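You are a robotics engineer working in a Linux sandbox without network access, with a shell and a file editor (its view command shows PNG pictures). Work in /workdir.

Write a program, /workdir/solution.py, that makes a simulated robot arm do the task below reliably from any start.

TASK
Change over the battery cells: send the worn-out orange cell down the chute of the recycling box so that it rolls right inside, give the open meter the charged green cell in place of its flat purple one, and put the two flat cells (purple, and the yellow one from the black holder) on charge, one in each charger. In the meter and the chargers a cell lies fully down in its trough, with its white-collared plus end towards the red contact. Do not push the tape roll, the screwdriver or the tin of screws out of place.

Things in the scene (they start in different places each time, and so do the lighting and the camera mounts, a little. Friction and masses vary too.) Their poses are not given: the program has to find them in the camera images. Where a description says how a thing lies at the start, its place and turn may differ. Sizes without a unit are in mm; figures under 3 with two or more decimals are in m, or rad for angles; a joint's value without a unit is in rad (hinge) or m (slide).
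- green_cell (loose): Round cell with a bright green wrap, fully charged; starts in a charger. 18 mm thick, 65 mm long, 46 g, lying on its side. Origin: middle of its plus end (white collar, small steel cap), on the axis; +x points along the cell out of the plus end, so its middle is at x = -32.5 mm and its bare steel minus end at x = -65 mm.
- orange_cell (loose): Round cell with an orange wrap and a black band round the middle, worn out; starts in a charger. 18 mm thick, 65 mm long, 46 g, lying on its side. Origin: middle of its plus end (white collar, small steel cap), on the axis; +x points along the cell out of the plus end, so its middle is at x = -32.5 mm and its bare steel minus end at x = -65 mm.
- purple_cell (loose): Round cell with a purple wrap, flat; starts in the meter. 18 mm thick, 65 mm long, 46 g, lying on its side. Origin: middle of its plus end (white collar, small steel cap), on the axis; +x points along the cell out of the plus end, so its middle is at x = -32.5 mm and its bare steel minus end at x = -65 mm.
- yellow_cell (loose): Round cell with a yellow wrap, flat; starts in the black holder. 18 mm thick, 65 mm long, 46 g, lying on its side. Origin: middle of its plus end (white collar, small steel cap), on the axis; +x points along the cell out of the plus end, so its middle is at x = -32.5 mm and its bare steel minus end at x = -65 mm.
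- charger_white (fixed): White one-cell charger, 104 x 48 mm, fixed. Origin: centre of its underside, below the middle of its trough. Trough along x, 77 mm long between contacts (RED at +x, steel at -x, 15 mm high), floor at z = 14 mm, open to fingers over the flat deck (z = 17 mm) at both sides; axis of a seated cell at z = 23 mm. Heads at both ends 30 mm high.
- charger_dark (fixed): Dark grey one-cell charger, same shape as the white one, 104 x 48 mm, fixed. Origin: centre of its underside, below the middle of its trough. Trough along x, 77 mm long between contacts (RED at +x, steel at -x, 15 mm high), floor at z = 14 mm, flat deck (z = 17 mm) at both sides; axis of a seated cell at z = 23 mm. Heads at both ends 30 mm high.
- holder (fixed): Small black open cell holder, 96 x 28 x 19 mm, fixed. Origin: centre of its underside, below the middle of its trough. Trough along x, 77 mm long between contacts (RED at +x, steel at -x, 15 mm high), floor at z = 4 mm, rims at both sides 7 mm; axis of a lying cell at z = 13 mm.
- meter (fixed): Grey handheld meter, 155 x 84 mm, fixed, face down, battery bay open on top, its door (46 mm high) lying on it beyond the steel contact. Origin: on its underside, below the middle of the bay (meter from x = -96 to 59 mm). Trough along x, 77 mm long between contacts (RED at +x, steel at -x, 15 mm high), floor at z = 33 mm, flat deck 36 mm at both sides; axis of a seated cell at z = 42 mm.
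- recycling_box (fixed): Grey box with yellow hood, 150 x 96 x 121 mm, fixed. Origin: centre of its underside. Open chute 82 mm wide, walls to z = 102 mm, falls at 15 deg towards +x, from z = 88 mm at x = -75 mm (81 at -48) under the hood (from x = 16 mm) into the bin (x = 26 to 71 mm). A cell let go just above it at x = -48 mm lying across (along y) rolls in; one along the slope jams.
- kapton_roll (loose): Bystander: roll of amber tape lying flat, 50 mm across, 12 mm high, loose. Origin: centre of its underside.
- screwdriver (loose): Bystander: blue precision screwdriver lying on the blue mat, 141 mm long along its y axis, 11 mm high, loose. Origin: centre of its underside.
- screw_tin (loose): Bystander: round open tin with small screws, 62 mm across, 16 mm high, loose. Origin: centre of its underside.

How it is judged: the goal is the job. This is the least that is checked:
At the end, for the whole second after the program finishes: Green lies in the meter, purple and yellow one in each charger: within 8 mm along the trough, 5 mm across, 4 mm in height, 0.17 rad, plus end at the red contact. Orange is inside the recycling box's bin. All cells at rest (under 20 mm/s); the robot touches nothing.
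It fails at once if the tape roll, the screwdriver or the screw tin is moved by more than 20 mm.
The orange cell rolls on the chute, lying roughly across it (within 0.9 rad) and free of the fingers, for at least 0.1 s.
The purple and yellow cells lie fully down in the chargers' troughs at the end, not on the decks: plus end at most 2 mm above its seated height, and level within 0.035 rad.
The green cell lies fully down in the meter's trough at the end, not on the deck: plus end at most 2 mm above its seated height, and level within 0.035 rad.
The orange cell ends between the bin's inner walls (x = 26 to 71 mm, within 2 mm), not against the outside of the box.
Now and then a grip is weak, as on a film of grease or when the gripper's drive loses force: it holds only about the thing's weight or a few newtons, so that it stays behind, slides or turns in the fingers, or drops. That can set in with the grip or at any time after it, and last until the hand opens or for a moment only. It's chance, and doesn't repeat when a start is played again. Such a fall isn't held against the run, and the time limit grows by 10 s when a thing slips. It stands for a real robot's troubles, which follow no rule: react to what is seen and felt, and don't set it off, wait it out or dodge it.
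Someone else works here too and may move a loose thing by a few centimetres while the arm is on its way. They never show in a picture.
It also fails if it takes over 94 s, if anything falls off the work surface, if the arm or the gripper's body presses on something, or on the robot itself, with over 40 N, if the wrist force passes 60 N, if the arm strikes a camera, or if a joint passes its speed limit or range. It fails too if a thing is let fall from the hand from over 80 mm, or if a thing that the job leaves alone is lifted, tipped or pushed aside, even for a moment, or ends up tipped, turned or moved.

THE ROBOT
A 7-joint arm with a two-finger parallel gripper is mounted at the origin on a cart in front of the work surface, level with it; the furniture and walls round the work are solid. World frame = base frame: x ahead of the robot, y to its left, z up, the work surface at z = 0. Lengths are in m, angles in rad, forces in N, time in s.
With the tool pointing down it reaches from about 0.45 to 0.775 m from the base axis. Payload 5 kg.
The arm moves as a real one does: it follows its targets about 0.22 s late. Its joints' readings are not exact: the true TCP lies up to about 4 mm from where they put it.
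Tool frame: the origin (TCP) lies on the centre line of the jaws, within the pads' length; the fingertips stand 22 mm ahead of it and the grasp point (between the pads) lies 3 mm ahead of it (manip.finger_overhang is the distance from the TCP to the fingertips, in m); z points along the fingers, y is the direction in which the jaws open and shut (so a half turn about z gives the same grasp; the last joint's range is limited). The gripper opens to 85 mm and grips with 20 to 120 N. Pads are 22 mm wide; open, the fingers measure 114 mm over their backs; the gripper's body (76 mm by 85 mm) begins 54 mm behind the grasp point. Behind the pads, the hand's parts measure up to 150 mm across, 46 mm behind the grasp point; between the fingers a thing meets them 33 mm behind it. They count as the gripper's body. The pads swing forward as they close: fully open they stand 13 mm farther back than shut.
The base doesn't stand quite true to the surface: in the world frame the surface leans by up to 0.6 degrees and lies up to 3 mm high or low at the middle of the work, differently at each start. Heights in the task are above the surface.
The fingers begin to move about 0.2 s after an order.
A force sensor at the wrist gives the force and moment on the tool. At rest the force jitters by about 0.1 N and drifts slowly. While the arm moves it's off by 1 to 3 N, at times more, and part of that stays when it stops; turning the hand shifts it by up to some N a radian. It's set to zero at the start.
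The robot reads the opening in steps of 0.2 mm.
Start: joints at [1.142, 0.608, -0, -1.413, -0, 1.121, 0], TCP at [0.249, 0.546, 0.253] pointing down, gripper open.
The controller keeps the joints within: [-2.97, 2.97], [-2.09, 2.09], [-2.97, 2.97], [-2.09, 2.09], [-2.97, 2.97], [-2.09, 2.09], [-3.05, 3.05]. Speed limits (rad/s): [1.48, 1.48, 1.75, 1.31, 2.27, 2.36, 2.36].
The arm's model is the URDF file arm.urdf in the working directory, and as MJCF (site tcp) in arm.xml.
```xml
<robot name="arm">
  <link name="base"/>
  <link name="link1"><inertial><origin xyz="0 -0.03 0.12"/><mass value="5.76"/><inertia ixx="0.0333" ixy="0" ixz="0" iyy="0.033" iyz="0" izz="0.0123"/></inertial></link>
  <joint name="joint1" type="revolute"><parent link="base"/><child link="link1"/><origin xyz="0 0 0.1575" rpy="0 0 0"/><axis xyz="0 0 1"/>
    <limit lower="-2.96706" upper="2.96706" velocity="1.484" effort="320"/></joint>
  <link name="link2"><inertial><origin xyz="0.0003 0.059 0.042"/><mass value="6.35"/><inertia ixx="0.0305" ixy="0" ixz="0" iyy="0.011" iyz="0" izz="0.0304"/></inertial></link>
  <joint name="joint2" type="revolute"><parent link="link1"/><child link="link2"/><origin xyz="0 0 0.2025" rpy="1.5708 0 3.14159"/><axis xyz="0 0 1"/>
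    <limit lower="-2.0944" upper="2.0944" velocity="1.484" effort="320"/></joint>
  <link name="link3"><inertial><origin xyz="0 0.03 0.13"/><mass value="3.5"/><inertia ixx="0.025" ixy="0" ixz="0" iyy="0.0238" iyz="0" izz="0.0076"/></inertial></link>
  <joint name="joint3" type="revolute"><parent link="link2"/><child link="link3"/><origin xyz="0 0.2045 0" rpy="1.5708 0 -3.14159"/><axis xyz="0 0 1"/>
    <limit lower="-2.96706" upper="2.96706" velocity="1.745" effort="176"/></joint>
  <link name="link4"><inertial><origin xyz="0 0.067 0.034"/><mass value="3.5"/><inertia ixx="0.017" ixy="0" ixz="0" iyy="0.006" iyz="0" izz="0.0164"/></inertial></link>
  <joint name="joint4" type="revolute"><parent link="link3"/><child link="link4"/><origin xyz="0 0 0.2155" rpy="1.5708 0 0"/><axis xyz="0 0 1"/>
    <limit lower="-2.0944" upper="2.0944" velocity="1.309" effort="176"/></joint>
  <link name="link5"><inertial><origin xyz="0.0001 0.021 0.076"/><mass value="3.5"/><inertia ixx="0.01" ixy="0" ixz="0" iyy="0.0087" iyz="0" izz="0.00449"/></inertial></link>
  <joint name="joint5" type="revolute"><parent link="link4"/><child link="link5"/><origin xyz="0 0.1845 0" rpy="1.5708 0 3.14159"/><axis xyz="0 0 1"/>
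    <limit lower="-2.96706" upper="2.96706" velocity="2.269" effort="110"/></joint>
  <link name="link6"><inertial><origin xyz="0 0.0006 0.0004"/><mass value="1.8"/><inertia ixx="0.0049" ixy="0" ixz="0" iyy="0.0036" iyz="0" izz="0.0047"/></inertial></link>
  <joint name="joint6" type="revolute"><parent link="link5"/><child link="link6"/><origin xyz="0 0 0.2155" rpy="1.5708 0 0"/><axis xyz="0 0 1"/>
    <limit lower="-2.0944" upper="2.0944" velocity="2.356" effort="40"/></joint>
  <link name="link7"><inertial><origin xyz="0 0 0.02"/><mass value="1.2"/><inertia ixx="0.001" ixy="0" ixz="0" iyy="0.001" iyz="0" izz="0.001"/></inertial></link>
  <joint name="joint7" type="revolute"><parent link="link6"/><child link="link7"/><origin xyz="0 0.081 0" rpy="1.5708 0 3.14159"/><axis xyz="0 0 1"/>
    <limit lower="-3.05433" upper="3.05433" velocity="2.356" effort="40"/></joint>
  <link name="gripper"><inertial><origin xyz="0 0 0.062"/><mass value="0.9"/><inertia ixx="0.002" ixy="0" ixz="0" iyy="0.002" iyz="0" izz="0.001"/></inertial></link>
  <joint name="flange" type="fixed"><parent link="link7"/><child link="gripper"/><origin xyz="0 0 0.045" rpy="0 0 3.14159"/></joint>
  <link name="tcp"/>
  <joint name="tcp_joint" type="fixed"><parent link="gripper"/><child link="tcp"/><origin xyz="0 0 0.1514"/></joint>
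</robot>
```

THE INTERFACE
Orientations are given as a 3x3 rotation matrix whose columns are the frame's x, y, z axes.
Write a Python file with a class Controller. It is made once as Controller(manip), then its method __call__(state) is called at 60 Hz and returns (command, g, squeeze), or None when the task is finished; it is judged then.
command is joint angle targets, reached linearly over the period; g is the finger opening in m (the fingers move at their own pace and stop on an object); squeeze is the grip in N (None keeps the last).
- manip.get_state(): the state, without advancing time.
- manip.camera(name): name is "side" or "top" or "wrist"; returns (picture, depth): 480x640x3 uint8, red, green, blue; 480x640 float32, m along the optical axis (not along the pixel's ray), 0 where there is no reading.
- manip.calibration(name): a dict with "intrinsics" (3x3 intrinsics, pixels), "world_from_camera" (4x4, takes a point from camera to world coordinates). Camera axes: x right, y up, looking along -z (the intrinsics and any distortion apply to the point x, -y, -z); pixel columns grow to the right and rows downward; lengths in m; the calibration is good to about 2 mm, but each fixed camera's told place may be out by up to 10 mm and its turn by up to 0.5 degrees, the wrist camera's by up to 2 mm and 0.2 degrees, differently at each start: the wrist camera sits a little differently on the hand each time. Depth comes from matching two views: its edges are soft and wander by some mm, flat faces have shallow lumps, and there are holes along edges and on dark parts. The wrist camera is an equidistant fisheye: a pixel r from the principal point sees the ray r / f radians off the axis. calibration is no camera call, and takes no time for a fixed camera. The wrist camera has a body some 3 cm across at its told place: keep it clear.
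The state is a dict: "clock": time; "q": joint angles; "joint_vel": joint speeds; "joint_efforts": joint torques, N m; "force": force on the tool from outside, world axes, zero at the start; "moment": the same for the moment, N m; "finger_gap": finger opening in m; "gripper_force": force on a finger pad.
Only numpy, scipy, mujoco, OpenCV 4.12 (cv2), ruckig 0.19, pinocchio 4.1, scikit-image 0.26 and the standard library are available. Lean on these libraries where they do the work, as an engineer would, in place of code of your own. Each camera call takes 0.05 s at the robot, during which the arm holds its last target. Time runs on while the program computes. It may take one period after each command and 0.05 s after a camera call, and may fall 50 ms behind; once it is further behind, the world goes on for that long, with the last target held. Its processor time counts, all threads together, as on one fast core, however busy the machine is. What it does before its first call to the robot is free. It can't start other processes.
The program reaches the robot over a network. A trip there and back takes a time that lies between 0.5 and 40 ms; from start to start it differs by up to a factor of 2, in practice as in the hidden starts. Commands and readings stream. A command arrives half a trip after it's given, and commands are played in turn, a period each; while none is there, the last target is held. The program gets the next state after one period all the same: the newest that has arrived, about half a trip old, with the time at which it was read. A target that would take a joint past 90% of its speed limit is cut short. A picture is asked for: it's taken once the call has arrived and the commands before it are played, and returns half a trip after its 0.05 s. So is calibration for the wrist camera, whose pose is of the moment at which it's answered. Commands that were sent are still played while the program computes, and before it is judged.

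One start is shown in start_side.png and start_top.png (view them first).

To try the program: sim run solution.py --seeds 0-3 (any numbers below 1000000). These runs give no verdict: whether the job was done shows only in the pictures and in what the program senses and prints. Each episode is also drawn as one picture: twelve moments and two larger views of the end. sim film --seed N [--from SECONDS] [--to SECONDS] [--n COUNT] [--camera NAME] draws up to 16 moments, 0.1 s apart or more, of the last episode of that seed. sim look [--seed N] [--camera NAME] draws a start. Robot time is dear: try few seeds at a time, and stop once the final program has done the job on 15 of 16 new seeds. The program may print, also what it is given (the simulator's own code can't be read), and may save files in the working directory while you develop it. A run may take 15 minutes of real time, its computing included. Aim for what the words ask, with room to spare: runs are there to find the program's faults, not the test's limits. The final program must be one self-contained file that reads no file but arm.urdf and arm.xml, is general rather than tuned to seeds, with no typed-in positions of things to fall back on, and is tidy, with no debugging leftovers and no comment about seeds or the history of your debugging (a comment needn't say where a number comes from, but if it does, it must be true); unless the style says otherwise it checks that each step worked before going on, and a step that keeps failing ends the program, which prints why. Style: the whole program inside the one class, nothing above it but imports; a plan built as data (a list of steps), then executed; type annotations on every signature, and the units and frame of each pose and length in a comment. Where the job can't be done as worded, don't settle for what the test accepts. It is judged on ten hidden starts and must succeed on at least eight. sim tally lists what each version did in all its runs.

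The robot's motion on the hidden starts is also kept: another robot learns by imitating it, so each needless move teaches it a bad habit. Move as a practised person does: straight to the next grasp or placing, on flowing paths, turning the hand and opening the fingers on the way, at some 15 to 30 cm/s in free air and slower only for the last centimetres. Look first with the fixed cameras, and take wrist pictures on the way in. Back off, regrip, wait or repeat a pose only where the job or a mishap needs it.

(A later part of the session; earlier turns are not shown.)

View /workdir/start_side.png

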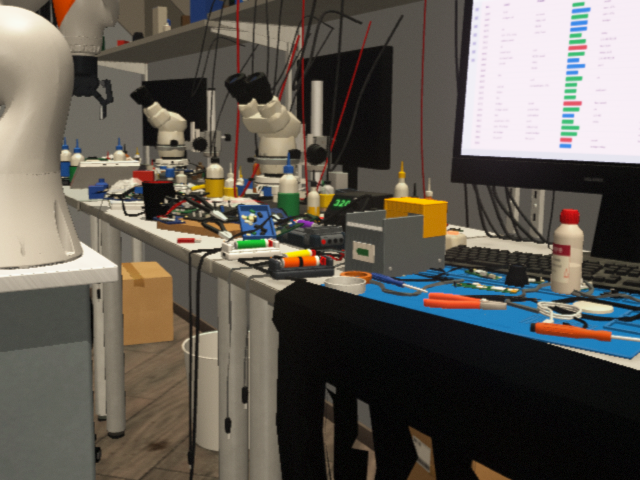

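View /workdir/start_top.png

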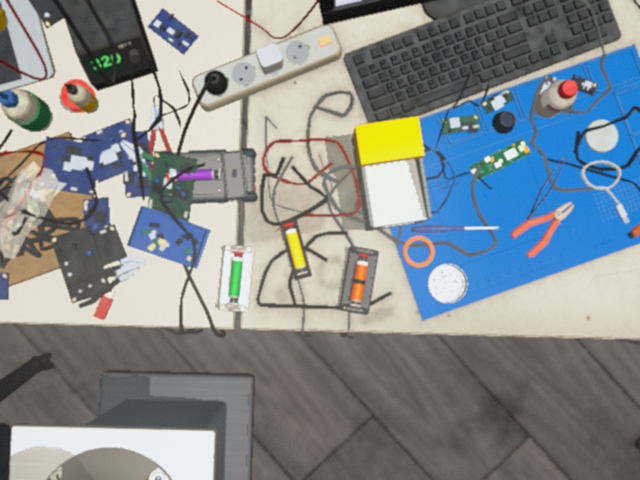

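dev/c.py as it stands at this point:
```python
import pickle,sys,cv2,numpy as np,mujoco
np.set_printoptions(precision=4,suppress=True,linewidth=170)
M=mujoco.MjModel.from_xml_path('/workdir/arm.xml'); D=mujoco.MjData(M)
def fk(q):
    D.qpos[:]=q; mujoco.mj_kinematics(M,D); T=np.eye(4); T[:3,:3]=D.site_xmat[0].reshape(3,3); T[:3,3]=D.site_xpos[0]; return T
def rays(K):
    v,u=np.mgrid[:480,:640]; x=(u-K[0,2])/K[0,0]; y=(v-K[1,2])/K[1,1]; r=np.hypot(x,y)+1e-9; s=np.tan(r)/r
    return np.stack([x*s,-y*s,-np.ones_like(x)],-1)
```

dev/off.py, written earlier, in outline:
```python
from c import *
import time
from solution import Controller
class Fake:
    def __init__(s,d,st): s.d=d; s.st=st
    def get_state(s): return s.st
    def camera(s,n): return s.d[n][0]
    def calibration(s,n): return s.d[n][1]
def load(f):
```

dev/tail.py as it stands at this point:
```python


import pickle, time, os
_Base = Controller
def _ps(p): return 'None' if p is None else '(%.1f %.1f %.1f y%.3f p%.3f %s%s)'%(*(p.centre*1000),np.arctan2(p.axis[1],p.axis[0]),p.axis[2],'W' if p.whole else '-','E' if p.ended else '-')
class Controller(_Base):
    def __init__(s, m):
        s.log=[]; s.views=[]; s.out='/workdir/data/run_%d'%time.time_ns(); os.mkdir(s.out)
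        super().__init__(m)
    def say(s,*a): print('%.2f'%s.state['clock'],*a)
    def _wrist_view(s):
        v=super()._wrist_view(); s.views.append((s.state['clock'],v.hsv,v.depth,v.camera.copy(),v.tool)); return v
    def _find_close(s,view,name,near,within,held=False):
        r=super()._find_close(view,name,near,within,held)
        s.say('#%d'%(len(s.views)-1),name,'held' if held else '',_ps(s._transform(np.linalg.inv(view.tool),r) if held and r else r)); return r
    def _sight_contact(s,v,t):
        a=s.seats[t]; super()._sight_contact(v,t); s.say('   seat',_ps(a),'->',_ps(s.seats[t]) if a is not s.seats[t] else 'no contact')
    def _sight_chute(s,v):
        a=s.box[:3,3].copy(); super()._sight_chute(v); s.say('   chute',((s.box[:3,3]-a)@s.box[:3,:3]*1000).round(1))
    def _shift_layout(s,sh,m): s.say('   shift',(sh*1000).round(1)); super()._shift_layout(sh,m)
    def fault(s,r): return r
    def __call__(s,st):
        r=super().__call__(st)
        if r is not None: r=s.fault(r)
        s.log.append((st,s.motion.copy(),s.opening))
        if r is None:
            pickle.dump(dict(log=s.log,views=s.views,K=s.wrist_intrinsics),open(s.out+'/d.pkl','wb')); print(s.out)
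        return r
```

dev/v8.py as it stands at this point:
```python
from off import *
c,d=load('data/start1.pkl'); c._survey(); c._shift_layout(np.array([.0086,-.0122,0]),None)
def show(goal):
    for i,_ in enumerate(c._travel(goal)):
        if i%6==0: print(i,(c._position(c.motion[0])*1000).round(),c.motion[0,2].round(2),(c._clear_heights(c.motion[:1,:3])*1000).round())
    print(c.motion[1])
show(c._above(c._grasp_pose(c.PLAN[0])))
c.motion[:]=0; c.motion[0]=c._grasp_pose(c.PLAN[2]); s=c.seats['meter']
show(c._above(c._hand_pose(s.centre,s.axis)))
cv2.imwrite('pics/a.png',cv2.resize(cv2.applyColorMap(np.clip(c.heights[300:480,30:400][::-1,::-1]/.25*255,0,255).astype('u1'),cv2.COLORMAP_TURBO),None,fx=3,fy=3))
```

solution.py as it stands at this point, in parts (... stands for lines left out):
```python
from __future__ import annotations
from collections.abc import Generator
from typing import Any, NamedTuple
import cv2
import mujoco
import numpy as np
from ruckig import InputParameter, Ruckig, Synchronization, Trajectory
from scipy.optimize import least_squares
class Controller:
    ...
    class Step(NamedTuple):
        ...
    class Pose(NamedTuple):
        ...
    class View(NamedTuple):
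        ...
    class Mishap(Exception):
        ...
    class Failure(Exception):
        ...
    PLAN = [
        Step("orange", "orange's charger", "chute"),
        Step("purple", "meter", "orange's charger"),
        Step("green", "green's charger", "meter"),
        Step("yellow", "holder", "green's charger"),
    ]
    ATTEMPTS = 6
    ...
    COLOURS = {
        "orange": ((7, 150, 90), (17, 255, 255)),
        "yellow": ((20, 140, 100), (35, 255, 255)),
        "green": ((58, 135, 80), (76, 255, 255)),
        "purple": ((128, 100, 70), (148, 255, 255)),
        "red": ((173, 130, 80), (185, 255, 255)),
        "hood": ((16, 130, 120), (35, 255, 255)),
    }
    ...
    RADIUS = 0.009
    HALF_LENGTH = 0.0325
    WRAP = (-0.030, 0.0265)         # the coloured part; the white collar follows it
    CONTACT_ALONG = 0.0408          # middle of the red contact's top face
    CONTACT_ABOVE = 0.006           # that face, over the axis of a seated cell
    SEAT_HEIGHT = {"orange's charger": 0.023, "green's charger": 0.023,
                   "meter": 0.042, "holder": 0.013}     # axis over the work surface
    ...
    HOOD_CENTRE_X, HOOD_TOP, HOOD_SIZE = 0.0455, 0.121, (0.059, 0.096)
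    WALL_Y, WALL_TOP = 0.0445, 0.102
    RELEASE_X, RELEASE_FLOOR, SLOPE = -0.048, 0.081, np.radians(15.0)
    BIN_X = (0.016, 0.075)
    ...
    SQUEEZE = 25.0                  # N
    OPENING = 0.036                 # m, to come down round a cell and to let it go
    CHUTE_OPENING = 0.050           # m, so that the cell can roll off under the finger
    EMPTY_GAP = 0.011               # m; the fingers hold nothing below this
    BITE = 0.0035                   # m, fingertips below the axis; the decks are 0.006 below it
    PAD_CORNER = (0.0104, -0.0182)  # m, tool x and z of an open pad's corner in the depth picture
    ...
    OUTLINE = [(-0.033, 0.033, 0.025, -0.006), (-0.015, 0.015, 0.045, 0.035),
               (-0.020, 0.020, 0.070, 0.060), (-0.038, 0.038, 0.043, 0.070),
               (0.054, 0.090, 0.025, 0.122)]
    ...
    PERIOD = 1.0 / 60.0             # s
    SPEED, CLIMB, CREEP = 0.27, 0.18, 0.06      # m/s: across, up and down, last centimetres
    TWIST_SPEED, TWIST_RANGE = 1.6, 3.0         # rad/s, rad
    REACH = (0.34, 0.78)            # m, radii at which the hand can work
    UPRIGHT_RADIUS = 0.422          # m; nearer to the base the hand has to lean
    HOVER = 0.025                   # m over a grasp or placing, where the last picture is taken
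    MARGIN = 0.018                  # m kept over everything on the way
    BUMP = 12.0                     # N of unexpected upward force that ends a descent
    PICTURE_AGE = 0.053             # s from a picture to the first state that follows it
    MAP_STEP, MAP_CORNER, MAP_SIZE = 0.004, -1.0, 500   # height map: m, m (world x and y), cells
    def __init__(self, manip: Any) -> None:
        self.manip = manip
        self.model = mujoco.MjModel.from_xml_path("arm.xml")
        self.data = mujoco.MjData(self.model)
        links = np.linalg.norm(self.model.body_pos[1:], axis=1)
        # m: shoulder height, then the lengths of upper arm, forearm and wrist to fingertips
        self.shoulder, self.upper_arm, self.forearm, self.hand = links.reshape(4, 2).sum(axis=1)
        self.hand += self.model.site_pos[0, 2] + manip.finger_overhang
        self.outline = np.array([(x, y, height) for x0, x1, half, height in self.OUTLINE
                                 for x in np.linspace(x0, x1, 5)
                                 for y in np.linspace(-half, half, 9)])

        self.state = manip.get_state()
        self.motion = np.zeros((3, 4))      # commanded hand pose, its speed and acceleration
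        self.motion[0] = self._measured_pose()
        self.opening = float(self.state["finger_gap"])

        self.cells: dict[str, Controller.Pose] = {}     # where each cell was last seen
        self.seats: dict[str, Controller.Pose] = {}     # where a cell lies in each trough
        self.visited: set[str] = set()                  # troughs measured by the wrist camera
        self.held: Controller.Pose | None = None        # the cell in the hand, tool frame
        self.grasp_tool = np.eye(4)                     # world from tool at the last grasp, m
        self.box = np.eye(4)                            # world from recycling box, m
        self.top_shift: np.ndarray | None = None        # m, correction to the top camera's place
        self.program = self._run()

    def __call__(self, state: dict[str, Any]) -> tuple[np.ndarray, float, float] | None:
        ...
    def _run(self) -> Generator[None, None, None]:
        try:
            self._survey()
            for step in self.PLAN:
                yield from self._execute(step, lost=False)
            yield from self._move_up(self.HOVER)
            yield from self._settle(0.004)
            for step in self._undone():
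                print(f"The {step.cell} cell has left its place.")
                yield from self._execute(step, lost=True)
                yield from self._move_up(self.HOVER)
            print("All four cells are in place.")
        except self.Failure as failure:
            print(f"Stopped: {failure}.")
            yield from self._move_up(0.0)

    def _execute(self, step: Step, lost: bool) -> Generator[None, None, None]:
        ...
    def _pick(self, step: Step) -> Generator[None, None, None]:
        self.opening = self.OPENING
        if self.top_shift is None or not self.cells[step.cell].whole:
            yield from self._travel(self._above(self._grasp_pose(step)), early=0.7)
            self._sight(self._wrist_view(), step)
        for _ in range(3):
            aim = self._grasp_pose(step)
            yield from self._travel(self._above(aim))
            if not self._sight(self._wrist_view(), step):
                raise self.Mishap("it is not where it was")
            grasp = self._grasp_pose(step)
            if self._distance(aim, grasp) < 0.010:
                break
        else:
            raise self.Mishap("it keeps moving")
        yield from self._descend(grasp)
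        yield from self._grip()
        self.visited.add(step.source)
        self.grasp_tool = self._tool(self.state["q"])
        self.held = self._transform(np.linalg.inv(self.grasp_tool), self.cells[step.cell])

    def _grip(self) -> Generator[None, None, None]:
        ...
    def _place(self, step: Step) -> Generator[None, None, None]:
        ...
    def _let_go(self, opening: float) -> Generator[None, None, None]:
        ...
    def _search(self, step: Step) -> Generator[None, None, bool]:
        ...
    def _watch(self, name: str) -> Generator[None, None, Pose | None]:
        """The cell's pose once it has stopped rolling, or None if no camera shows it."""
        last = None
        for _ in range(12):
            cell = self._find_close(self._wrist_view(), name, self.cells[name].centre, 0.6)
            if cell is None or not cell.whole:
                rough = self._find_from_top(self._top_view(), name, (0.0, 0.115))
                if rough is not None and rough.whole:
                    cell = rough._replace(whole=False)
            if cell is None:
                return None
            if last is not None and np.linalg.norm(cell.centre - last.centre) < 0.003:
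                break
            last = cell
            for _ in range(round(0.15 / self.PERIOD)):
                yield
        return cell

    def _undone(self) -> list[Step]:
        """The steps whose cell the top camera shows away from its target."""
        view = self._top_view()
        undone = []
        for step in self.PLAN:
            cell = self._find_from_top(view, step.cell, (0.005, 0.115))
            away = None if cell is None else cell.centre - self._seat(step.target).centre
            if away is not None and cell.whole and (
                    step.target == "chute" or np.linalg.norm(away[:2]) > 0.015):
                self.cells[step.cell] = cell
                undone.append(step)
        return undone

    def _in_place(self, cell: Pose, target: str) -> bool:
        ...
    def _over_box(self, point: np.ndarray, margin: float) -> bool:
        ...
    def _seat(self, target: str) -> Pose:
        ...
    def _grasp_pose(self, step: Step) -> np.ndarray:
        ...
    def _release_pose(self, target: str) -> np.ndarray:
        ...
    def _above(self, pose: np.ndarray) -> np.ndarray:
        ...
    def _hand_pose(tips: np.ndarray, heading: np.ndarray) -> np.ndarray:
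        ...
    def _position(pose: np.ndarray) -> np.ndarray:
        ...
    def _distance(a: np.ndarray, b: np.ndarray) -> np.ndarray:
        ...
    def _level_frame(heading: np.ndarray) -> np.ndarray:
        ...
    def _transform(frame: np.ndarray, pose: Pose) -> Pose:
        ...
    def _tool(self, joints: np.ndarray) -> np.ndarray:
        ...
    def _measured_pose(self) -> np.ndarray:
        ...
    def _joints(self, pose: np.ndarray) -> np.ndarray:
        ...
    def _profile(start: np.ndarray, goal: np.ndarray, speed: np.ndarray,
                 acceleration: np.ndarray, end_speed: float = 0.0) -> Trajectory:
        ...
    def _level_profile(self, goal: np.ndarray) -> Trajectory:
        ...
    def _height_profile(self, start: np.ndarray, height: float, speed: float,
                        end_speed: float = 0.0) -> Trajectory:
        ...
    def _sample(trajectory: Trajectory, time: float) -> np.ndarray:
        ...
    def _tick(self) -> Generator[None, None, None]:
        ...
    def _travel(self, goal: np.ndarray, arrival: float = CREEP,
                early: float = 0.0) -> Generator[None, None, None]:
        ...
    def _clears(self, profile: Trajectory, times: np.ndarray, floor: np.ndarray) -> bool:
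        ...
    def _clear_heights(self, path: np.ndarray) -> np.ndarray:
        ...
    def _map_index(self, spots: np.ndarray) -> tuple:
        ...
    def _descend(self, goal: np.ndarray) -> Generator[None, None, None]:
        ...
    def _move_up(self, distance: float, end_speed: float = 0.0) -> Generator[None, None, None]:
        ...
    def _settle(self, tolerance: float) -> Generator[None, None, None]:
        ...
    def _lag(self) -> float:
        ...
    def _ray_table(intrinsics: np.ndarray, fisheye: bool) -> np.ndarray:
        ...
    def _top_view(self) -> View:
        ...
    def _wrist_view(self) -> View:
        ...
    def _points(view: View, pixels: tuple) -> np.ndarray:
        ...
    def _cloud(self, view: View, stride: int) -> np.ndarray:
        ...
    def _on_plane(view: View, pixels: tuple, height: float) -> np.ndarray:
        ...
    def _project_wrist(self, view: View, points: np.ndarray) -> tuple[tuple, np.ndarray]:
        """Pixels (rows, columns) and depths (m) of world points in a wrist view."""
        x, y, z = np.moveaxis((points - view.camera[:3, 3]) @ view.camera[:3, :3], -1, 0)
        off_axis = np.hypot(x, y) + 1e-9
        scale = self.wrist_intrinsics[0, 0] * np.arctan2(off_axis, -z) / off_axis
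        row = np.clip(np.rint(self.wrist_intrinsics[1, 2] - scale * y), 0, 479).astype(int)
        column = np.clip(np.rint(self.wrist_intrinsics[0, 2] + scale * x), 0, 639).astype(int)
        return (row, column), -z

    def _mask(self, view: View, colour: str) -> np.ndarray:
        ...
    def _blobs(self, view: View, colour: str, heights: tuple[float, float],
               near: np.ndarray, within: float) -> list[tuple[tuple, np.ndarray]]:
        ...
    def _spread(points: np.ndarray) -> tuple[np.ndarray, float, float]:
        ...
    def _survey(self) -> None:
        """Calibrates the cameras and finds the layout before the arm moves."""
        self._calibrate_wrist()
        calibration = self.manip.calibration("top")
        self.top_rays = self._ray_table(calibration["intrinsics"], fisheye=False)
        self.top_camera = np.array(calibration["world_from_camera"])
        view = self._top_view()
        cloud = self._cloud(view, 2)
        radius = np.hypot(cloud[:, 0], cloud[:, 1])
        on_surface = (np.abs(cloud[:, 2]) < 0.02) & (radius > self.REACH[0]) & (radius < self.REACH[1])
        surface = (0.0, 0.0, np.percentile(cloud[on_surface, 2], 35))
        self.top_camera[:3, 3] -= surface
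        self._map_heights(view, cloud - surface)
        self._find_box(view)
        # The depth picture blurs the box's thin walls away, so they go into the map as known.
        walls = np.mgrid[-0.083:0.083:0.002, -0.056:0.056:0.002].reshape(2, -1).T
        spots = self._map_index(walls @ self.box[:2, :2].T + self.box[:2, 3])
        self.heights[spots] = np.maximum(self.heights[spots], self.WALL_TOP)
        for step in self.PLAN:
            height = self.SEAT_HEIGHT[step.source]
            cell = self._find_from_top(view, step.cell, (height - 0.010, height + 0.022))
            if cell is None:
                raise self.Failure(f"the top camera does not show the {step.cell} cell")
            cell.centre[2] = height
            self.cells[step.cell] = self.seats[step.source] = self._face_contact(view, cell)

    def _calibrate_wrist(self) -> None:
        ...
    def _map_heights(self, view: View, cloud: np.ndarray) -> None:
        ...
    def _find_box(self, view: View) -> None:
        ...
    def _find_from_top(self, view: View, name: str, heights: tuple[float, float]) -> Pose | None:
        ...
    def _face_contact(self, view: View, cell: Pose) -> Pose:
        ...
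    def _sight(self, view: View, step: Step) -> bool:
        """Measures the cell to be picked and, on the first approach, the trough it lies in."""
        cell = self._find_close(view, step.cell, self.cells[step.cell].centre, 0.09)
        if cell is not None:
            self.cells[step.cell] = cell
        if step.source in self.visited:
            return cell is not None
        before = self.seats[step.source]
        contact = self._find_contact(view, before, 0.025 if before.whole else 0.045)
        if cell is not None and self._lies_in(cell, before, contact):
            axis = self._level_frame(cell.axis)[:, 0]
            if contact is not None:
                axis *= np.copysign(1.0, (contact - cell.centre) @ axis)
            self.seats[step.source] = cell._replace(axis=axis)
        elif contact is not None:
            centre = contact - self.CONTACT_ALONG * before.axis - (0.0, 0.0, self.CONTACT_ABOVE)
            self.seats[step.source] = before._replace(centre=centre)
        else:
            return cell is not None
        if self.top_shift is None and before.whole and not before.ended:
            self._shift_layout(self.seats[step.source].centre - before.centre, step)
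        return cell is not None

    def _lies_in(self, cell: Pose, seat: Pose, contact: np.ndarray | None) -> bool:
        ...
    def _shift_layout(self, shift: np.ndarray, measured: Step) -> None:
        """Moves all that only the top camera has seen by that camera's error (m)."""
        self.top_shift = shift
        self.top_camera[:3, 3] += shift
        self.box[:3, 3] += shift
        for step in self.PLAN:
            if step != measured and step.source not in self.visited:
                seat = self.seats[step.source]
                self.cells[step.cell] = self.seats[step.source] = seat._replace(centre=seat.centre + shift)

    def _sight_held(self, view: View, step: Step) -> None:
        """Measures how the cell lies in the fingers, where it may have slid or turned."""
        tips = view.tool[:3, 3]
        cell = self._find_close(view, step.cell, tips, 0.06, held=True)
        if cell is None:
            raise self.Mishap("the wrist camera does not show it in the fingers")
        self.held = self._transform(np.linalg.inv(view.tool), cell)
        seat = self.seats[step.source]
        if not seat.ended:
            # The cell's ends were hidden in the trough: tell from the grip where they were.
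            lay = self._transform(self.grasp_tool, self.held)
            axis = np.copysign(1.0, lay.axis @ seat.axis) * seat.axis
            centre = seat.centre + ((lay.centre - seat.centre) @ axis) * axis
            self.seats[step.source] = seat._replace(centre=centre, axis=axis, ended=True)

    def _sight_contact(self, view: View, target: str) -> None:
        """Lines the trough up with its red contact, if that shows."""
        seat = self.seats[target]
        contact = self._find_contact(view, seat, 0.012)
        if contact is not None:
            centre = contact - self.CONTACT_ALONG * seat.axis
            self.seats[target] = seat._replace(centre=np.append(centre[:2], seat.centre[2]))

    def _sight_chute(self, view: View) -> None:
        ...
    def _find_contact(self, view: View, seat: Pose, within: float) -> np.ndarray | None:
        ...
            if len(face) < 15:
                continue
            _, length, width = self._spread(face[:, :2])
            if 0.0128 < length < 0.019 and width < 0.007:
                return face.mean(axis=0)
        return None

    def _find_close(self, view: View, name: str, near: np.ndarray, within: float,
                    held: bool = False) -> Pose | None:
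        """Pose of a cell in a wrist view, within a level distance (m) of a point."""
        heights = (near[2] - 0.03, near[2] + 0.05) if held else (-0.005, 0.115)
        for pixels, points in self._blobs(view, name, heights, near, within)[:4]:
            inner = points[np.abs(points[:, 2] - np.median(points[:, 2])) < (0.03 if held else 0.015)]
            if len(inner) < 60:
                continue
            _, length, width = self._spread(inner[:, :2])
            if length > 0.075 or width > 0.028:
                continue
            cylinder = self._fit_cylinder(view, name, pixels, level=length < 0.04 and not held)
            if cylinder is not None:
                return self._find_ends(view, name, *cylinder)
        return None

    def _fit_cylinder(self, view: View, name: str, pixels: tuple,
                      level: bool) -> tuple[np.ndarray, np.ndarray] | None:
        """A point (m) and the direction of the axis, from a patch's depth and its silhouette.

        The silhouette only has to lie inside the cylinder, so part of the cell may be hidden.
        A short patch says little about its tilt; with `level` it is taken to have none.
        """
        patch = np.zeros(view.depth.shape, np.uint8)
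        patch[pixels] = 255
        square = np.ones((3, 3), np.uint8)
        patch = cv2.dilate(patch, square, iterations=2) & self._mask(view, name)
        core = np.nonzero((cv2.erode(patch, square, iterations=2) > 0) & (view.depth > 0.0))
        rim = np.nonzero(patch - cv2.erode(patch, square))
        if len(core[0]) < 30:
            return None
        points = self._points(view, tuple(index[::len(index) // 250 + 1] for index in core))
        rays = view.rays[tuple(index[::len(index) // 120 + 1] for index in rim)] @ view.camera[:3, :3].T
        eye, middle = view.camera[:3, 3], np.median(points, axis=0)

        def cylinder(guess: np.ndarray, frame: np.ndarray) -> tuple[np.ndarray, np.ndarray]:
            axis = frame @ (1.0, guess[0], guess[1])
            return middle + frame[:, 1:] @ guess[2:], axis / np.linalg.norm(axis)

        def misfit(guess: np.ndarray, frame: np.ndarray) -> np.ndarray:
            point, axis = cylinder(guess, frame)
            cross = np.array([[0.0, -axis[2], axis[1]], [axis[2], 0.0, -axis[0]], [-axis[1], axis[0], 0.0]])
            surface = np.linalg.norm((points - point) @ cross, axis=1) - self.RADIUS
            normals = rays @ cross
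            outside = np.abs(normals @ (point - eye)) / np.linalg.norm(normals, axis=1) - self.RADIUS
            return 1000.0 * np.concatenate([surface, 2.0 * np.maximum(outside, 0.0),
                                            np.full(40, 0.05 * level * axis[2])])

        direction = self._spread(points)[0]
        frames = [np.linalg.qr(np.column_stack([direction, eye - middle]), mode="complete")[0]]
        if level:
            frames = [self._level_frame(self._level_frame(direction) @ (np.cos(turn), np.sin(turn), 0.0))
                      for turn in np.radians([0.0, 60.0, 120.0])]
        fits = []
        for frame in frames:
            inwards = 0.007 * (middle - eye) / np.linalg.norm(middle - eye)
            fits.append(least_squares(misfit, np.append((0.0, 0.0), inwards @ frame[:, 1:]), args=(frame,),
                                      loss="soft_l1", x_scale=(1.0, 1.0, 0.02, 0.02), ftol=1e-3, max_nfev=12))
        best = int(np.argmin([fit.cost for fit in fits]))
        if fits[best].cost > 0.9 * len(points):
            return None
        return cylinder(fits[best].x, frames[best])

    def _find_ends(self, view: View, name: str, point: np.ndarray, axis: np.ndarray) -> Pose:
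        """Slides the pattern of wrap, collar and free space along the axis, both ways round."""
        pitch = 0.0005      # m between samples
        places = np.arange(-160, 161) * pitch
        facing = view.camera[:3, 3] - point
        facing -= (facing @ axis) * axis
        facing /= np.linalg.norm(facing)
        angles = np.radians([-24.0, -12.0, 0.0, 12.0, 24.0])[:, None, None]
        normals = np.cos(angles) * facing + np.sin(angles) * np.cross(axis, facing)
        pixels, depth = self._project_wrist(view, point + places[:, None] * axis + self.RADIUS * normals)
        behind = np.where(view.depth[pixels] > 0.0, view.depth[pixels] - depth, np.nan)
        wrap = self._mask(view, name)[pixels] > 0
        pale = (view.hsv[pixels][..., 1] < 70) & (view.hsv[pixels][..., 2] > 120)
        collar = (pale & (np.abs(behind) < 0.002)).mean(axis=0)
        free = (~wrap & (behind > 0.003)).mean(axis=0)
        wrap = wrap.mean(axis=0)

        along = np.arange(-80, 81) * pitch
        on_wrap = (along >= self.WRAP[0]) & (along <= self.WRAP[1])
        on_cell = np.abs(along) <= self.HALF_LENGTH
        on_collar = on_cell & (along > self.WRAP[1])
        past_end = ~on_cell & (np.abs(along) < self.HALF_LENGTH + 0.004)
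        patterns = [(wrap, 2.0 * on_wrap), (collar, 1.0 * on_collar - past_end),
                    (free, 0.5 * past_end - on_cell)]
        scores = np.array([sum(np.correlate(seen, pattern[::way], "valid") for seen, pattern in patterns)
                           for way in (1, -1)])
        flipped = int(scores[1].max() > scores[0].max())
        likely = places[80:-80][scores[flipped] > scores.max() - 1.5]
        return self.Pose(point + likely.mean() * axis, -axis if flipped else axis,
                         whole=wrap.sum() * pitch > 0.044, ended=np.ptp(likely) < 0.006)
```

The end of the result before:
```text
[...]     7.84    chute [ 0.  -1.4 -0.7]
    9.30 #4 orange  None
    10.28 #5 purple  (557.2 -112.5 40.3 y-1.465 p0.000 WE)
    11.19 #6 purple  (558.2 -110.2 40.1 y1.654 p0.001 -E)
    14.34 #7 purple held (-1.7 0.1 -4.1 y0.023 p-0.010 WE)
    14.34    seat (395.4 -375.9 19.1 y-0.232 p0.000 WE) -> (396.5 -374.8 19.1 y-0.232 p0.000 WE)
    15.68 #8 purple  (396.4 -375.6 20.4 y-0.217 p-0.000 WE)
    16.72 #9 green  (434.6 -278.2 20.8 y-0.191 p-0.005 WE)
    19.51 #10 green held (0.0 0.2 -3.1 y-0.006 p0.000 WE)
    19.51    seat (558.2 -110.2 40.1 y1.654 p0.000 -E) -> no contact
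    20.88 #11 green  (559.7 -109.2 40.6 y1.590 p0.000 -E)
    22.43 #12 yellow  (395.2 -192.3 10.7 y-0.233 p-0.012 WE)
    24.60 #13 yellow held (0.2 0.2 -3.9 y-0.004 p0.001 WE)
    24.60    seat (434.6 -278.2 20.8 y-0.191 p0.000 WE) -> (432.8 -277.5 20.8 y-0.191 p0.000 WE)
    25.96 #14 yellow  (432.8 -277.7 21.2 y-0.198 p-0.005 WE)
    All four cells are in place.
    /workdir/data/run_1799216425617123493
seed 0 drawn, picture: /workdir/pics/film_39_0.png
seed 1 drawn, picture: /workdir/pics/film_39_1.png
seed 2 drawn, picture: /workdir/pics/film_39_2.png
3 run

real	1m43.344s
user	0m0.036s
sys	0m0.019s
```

```bash
cd /workdir; cat > dev/vw.py <<'E'
from c import *
d=pickle.load(open(sys.argv[1]+'/d.pkl','rb'))
ims=[]
for k in sys.argv[2:]:
    h=d['views'][int(k)][1]
    if h.ndim==1: h=cv2.imdecode(h,1)
    im=cv2.cvtColor(h,cv2.COLOR_HSV2BGR); cv2.putText(im,k,(5,25),0,.8,(0,0,255),2); ims.append(im)
while len(ims)%3: ims.append(ims[0]*0)
cv2.imwrite('/workdir/pics/a.png',np.vstack([np.hstack(ims[i:i+3]) for i in range(0,len(ims),3)]))
E
python dev/vw.py data/run_1799216425617123493 1 2 3 4 5 6 7 10 11
```

View /workdir/pics/a.png

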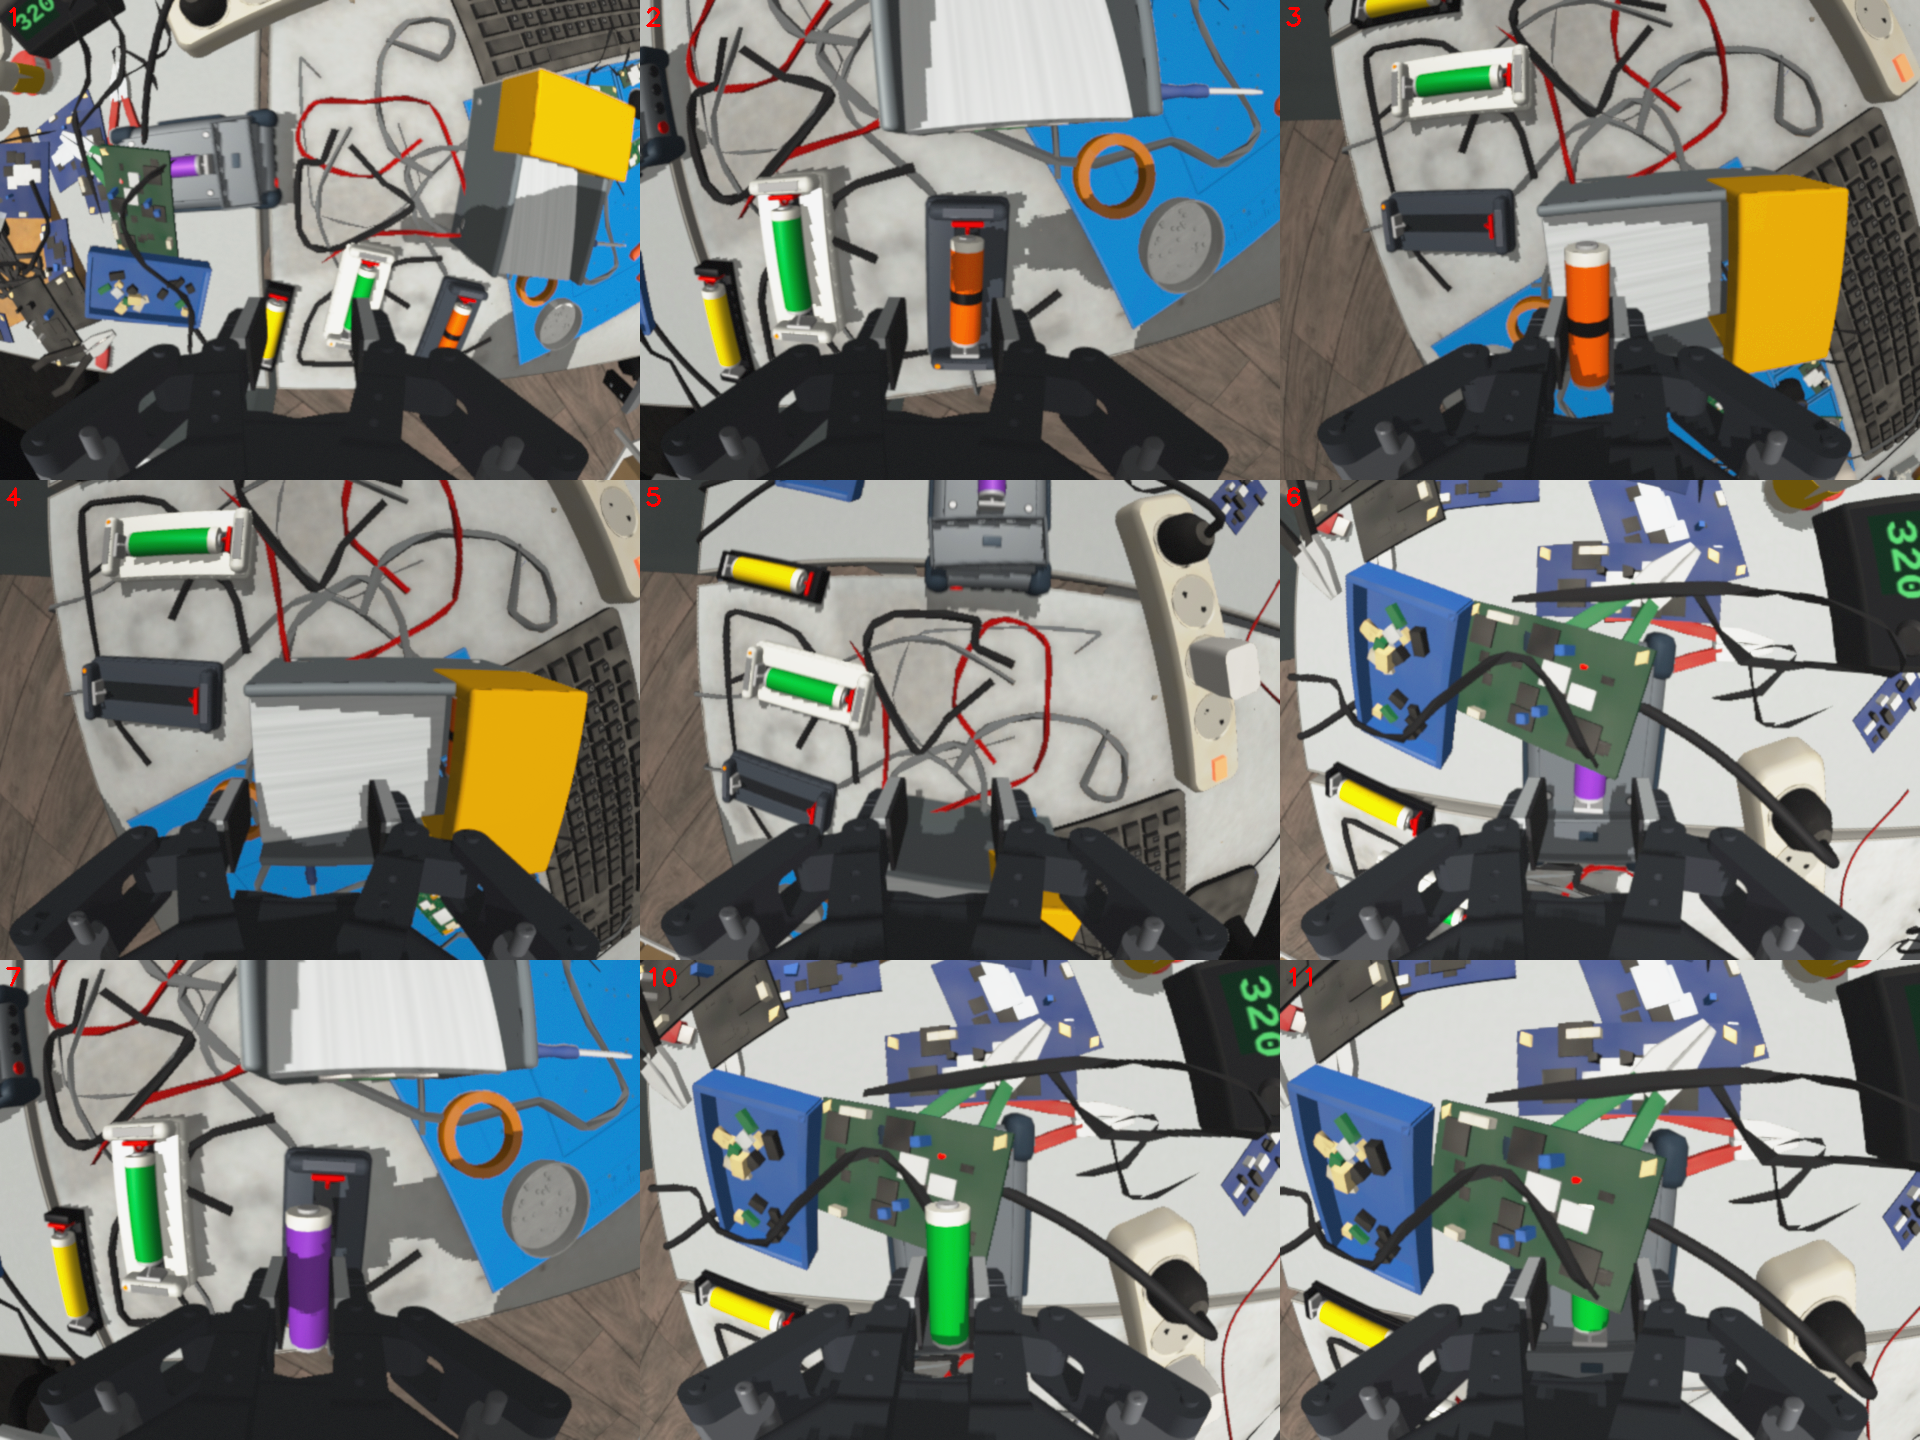

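```bash
cd /workdir; python - <<'E'
s=open('solution.py').read()
def rep(a,b):
    global s
    assert s.count(a)==1,(s.count(a),a)
    s=s.replace(a,b)
def between(a,b,new):
    global s
    i=s.index(a); j=s.index(b,i); s=s[:i]+new+s[j:]
rep('''        self.grasp_tool = np.eye(4)                     # world from tool at the last grasp, m
''','''        self.grasp_tool: np.ndarray | None = None       # world from tool (m) of a grasp in a trough
        self.top_seats: dict[str, Controller.Pose] = {}     # the troughs as the top camera saw them
''')
rep("early=0.7)","early=0.4)")
rep('''        self.grasp_tool = self._tool(self.state["q"])
        self.held = self._transform(np.linalg.inv(self.grasp_tool), self.cells[step.cell])
''','''        cell, tool = self.cells[step.cell], self._tool(self.state["q"])
        self.held = self._transform(np.linalg.inv(tool), cell)
        self.grasp_tool = tool if self._in_place(cell, step.source) else None
''')
rep('''            self.cells[step.cell] = self.seats[step.source] = self._face_contact(view, cell)
''','''            self.cells[step.cell] = self.seats[step.source] = self._face_contact(view, cell)
        self.top_seats = dict(self.seats)
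''')
rep('''        if self.top_shift is None and before.whole and not before.ended:
            self._shift_layout(self.seats[step.source].centre - before.centre, step)
''','''        seen, top = self.seats[step.source], self.top_seats[step.source]
        if top.whole and seen.ended:
            self._shift_layout(seen.centre - top.centre, step)
''')
between('''        self.top_shift = shift
''','''    def _sight_held''','''        change = shift if self.top_shift is None else shift - self.top_shift
        self.top_shift = shift
        self.top_camera[:3, 3] += change
        self.box[:3, 3] += change
        for step in self.PLAN:
            if step != measured and step.source not in self.visited:
                seat = self.seats[step.source]
                self.cells[step.cell] = self.seats[step.source] = seat._replace(centre=seat.centre + change)

''')
between('''        if cell is None:
            raise self.Mishap("the wrist camera does not show''','''    def _sight_contact''','''        if cell is None or not cell.whole:
            return      # clutter hides it; the finger gap still says that it is there
        self.held = self._transform(np.linalg.inv(view.tool), cell)
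        seat = self.seats[step.source]
        if not seat.whole and self.grasp_tool is not None:
            # The cell was partly hidden in its trough: the grip tells how it lay there.
            lay = self._transform(self.grasp_tool, self.held)
            axis = np.copysign(1.0, lay.axis @ seat.axis) * seat.axis
            along = (lay.centre - seat.centre) @ axis
            if seat.ended and abs(along) > 0.005:
                along = 0.0     # it has slid in the fingers since
            self.seats[step.source] = seat._replace(centre=seat.centre + along * axis, axis=axis, ended=True)

''')
rep('''        row = np.clip(np.rint(self.wrist_intrinsics[1, 2] - scale * y), 0, 479).astype(int)
        column = np.clip(np.rint(self.wrist_intrinsics[0, 2] + scale * x), 0, 639).astype(int)
        return (row, column), -z
''','''        row = np.rint(self.wrist_intrinsics[1, 2] - scale * y).astype(int)
        column = np.rint(self.wrist_intrinsics[0, 2] + scale * x).astype(int)
        pixels = np.clip(row, 0, 479), np.clip(column, 0, 639)
        return pixels, np.where((pixels[0] == row) & (pixels[1] == column), -z, np.nan)
''')
rep("and depths (m) of world points in a wrist view.","and depths (m, nan outside the picture) of world points.")
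rep("wrap = self._mask(view, name)[pixels] > 0","wrap = (self._mask(view, name)[pixels] > 0) & np.isfinite(depth)")
rep("2.0 * np.maximum(outside, 0.0),","2.0 * np.maximum(outside, -0.0012),")
rep('''        The silhouette only has to lie inside the cylinder, so part of the cell may be hidden.
''','''        Outline pixels well inside the cylinder count for nothing, so part of it may be hidden.
''')
rep('''        if fits[best].cost > 0.9 * len(points):
            return None
''','''        surface, outside = np.split(fits[best].fun, [len(points), len(points) + len(rays)])[:2]
        if np.median(np.abs(surface)) > 1.0 or np.mean(outside > 3.0) > 0.1:
            return None
''')
between("    def _find_close(","    def _fit_cylinder",'''    def _find_close(self, view: View, name: str, near: np.ndarray, within: float,
                    held: bool = False) -> Pose | None:
        """Pose of a cell in a wrist view, within a level distance (m) of a point."""
        heights = (near[2] - 0.03, near[2] + 0.05) if held else (-0.005, 0.115)
        partial = None
        for pixels, points in self._blobs(view, name, heights, near, within)[:4]:
            inner = points[np.abs(points[:, 2] - np.median(points[:, 2])) < (0.03 if held else 0.015)]
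            if len(inner) < 60 or np.hypot(*inner[:, :2].mean(axis=0)) > self.REACH[1]:
                continue
            _, length, width = self._spread(inner[:, :2])
            if length > 0.075 or not 0.008 < width < 0.028:
                continue
            cylinder = self._fit_cylinder(view, name, pixels, level=length < 0.04 and not held)
            if cylinder is not None:
                cell = self._find_ends(view, name, *cylinder)
                if cell.whole and width > 0.013:
                    return cell
                partial = partial or cell._replace(whole=False)
        return partial

''')
between('''        for step in self.PLAN:
            cell = self._find_from_top(view, step.cell, (0.005, 0.115))''','''        return undone''','''        for step in self.PLAN:
            if step.target == "chute":
                continue
            cell = self._find_from_top(view, step.cell, (0.005, 0.06))
            if (cell is not None and cell.whole
                    and np.linalg.norm((cell.centre - self.seats[step.target].centre)[:2]) > 0.015):
                self.cells[step.cell] = cell
                undone.append(step)
''')
rep("shows away from its target.","shows away from its trough.")
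open('solution.py','w').write(s)
t=open('dev/tail.py').read()
t=t.replace("views=s.views,","views=[(a,cv2.imencode('.png',h)[1].ravel(),cv2.imencode('.png',(np.minimum(dp,1.3)*50000).astype('u2'))[1].ravel(),c,t) for a,h,dp,c,t in s.views[:36]],")
open('dev/tail.py','w').write(t)
E
python dev/off.py | tail -28
cat > dev/re.py.txt <<'E'
E
rm dev/re.py.txt
cat > dev/replay.py <<'E'
from off import *
def views(path):
    d=pickle.load(open(path+'/d.pkl','rb')); c,_=load('data/start1.pkl'); c._survey()
    c.wrist_intrinsics=d['K']; c.wrist_rays=c._ray_table(d['K'],True); V=[]
    for a,h,dp,cam,t in d['views']:
        if h.ndim==1: h=cv2.imdecode(h,1); dp=cv2.imdecode(dp,-1).astype('f4')/50000
        V.append(c.View(h,dp,c.wrist_rays,cam,t))
    return c,V,d
if __name__=='__main__':
    c,V,d=views(sys.argv[1])
    for a in sys.argv[2:]:
        k,n,x,y=a.split(','); print(a,ps(c._find_close(V[int(k)],n,np.array([float(x),float(y),.03]),.09)))
E
python dev/replay.py data/run_1799216425617123493 1,purple,.56,-.11 5,purple,.56,-.11 6,purple,.56,-.11 11,green,.56,-.11 1,orange,.4,-.37
```

```text
30 0.16 (393.1 -378.0 23.0 y-0.231 p-0.000 W-) (514.8 -227.7 42.0 y1.535 p0.000 W-) (395.3 -101.4 23.0 y-0.170 p-0.000 --) (375.8 -295.6 13.0 y-0.091 p-0.000 W-) [ 547. -435.] -0.17 [  72.4    6.5 -143.7]
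31 0.15 (415.5 -258.2 23.0 y0.170 p-0.000 W-) (553.9 -119.1 42.0 y1.751 p0.000 W-) (522.9 -323.8 23.0 y0.064 p-0.000 W-) (413.3 -184.6 13.0 y0.100 p-0.000 W-) [ 562. -422.] 0.00 [  70.5    5.3 -142. ]
orange200 (376.8 -387.2 22.0 y-0.046 p-0.008 WE) 0.029 [ 418.4 -389.1   27.4] [41.7  0.1  5.4]
orangemov (377.0 -388.2 21.4 y-0.053 p-0.005 WE) 0.018 [ 418.  -389.2   26.1] [41.   1.2  4.7]
orange75 (377.4 -387.6 21.8 y-0.030 p-0.017 WE) 0.018 [ 418.3 -388.7   27.5] [40.9  0.1  5.6]
orange45 (377.4 -387.4 21.9 y-0.029 p-0.012 WE) 0.023 [ 418.3 -388.9   27.7] [40.9 -0.4  5.8]
orangedown (377.5 -387.3 21.8 y-0.046 p-0.019 WE) 0.018 [ 418.4 -388.7   27.6] [40.9  0.5  5.7]
orangegrip (10.4 0.2 -6.0 y0.009 p0.010 WE) 0.020 [ 418.3 -388.8   27.6] 
orangeup50 (10.4 0.2 -5.6 y0.017 p0.041 WE) 0.010 [ 418.  -388.5   27.7] 
orangeup100 (10.0 0.4 -5.6 y0.010 p0.042 WE) 0.011 [ 418.2 -389.3   27.4] 
orangeside (9.9 0.3 -3.2 y-0.012 p0.140 WE) 0.011 [ 418.1 -388.    27.7] 
purple200 (555.7 -419.0 39.2 y1.518 p-0.005 WE) 0.011 [ 556.6 -378.    44.2] [41.   1.3  5. ]
purplemov (555.8 -418.5 37.5 y1.603 p-0.003 WE) 0.010 [ 556.5 -378.    43.7] [40.5 -2.   6.2]
purple75 (556.0 -418.4 39.1 y1.567 p-0.006 WE) 0.009 [ 555.9 -377.2   44.9] [41.2  0.3  5.9]
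purple45 (555.9 -418.0 39.2 y1.564 p-0.001 WE) 0.009 [ 556.7 -377.2   45.2] [40.7 -0.6  6. ]
purpledown (555.9 -417.9 39.1 y1.564 p-0.000 WE) 0.009 [ 556.3 -376.8   45.3] [41.1 -0.1  6.3]
purplegrip (-9.1 0.0 -4.5 y-0.002 p0.006 WE) 0.008 [ 555.9 -376.8   45.3] 
purpleup50 (-9.4 0.0 -4.4 y0.000 p0.000 WE) 0.009 [ 555.8 -377.2   45.3] 
purpleup100 (-9.6 -0.1 -4.4 y-0.001 p0.000 WE) 0.009 [ 556.7 -377.5   45.1] 
purpleside (-9.4 -0.1 -4.4 y-0.013 p-0.002 WE) 0.008 [ 556.  -377.4   45.1] 
green200 (401.0 -179.3 22.2 y0.219 p-0.017 WE) 0.009 [ 441.5 -171.8   26.8] [41.2 -1.4  4.6]
greenmov (401.0 -180.2 21.5 y0.176 p-0.014 -E) 0.008 [ 441.7 -171.8   27. ] [41.5  1.2  5.5]
green75 (401.2 -179.6 22.0 y0.236 p-0.008 WE) 0.011 [ 441.4 -171.    27.7] [41.2 -1.   5.7]
green45 (401.8 -181.4 21.9 y0.241 p-0.017 WE) 0.009 [ 441.7 -171.2   27.7] [41.2  0.4  5.8]
yellow200 (393.3 -292.4 12.0 y0.309 p-0.010 WE) 0.008 [ 431.7 -279.6   17.3] [40.5  0.5  5.3]
yellowmov (392.9 -292.5 11.2 y0.316 p-0.013 WE) 0.009 [ 431.6 -279.1   16.6] [41.   0.7  5.3]
yellow75 (393.5 -291.9 11.8 y0.321 p-0.009 WE) 0.009 [ 432.  -279.7   17.4] [40.4 -0.6  5.6]
yellow45 (393.8 -291.8 11.8 y0.320 p-0.012 WE) 0.009 [ 431.9 -278.8   17.7] [40.2  0.3  5.9]
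1,purple,.56,-.11 (555.3 -111.1 40.3 y1.763 p0.000 -E)
5,purple,.56,-.11 None
6,purple,.56,-.11 (560.3 -109.9 40.2 y1.558 p0.001 -E)
11,green,.56,-.11 (561.0 -109.2 40.7 y1.529 p0.001 -E)
1,orange,.4,-.37 (396.2 -377.2 21.0 y-0.208 p-0.002 -E)
```

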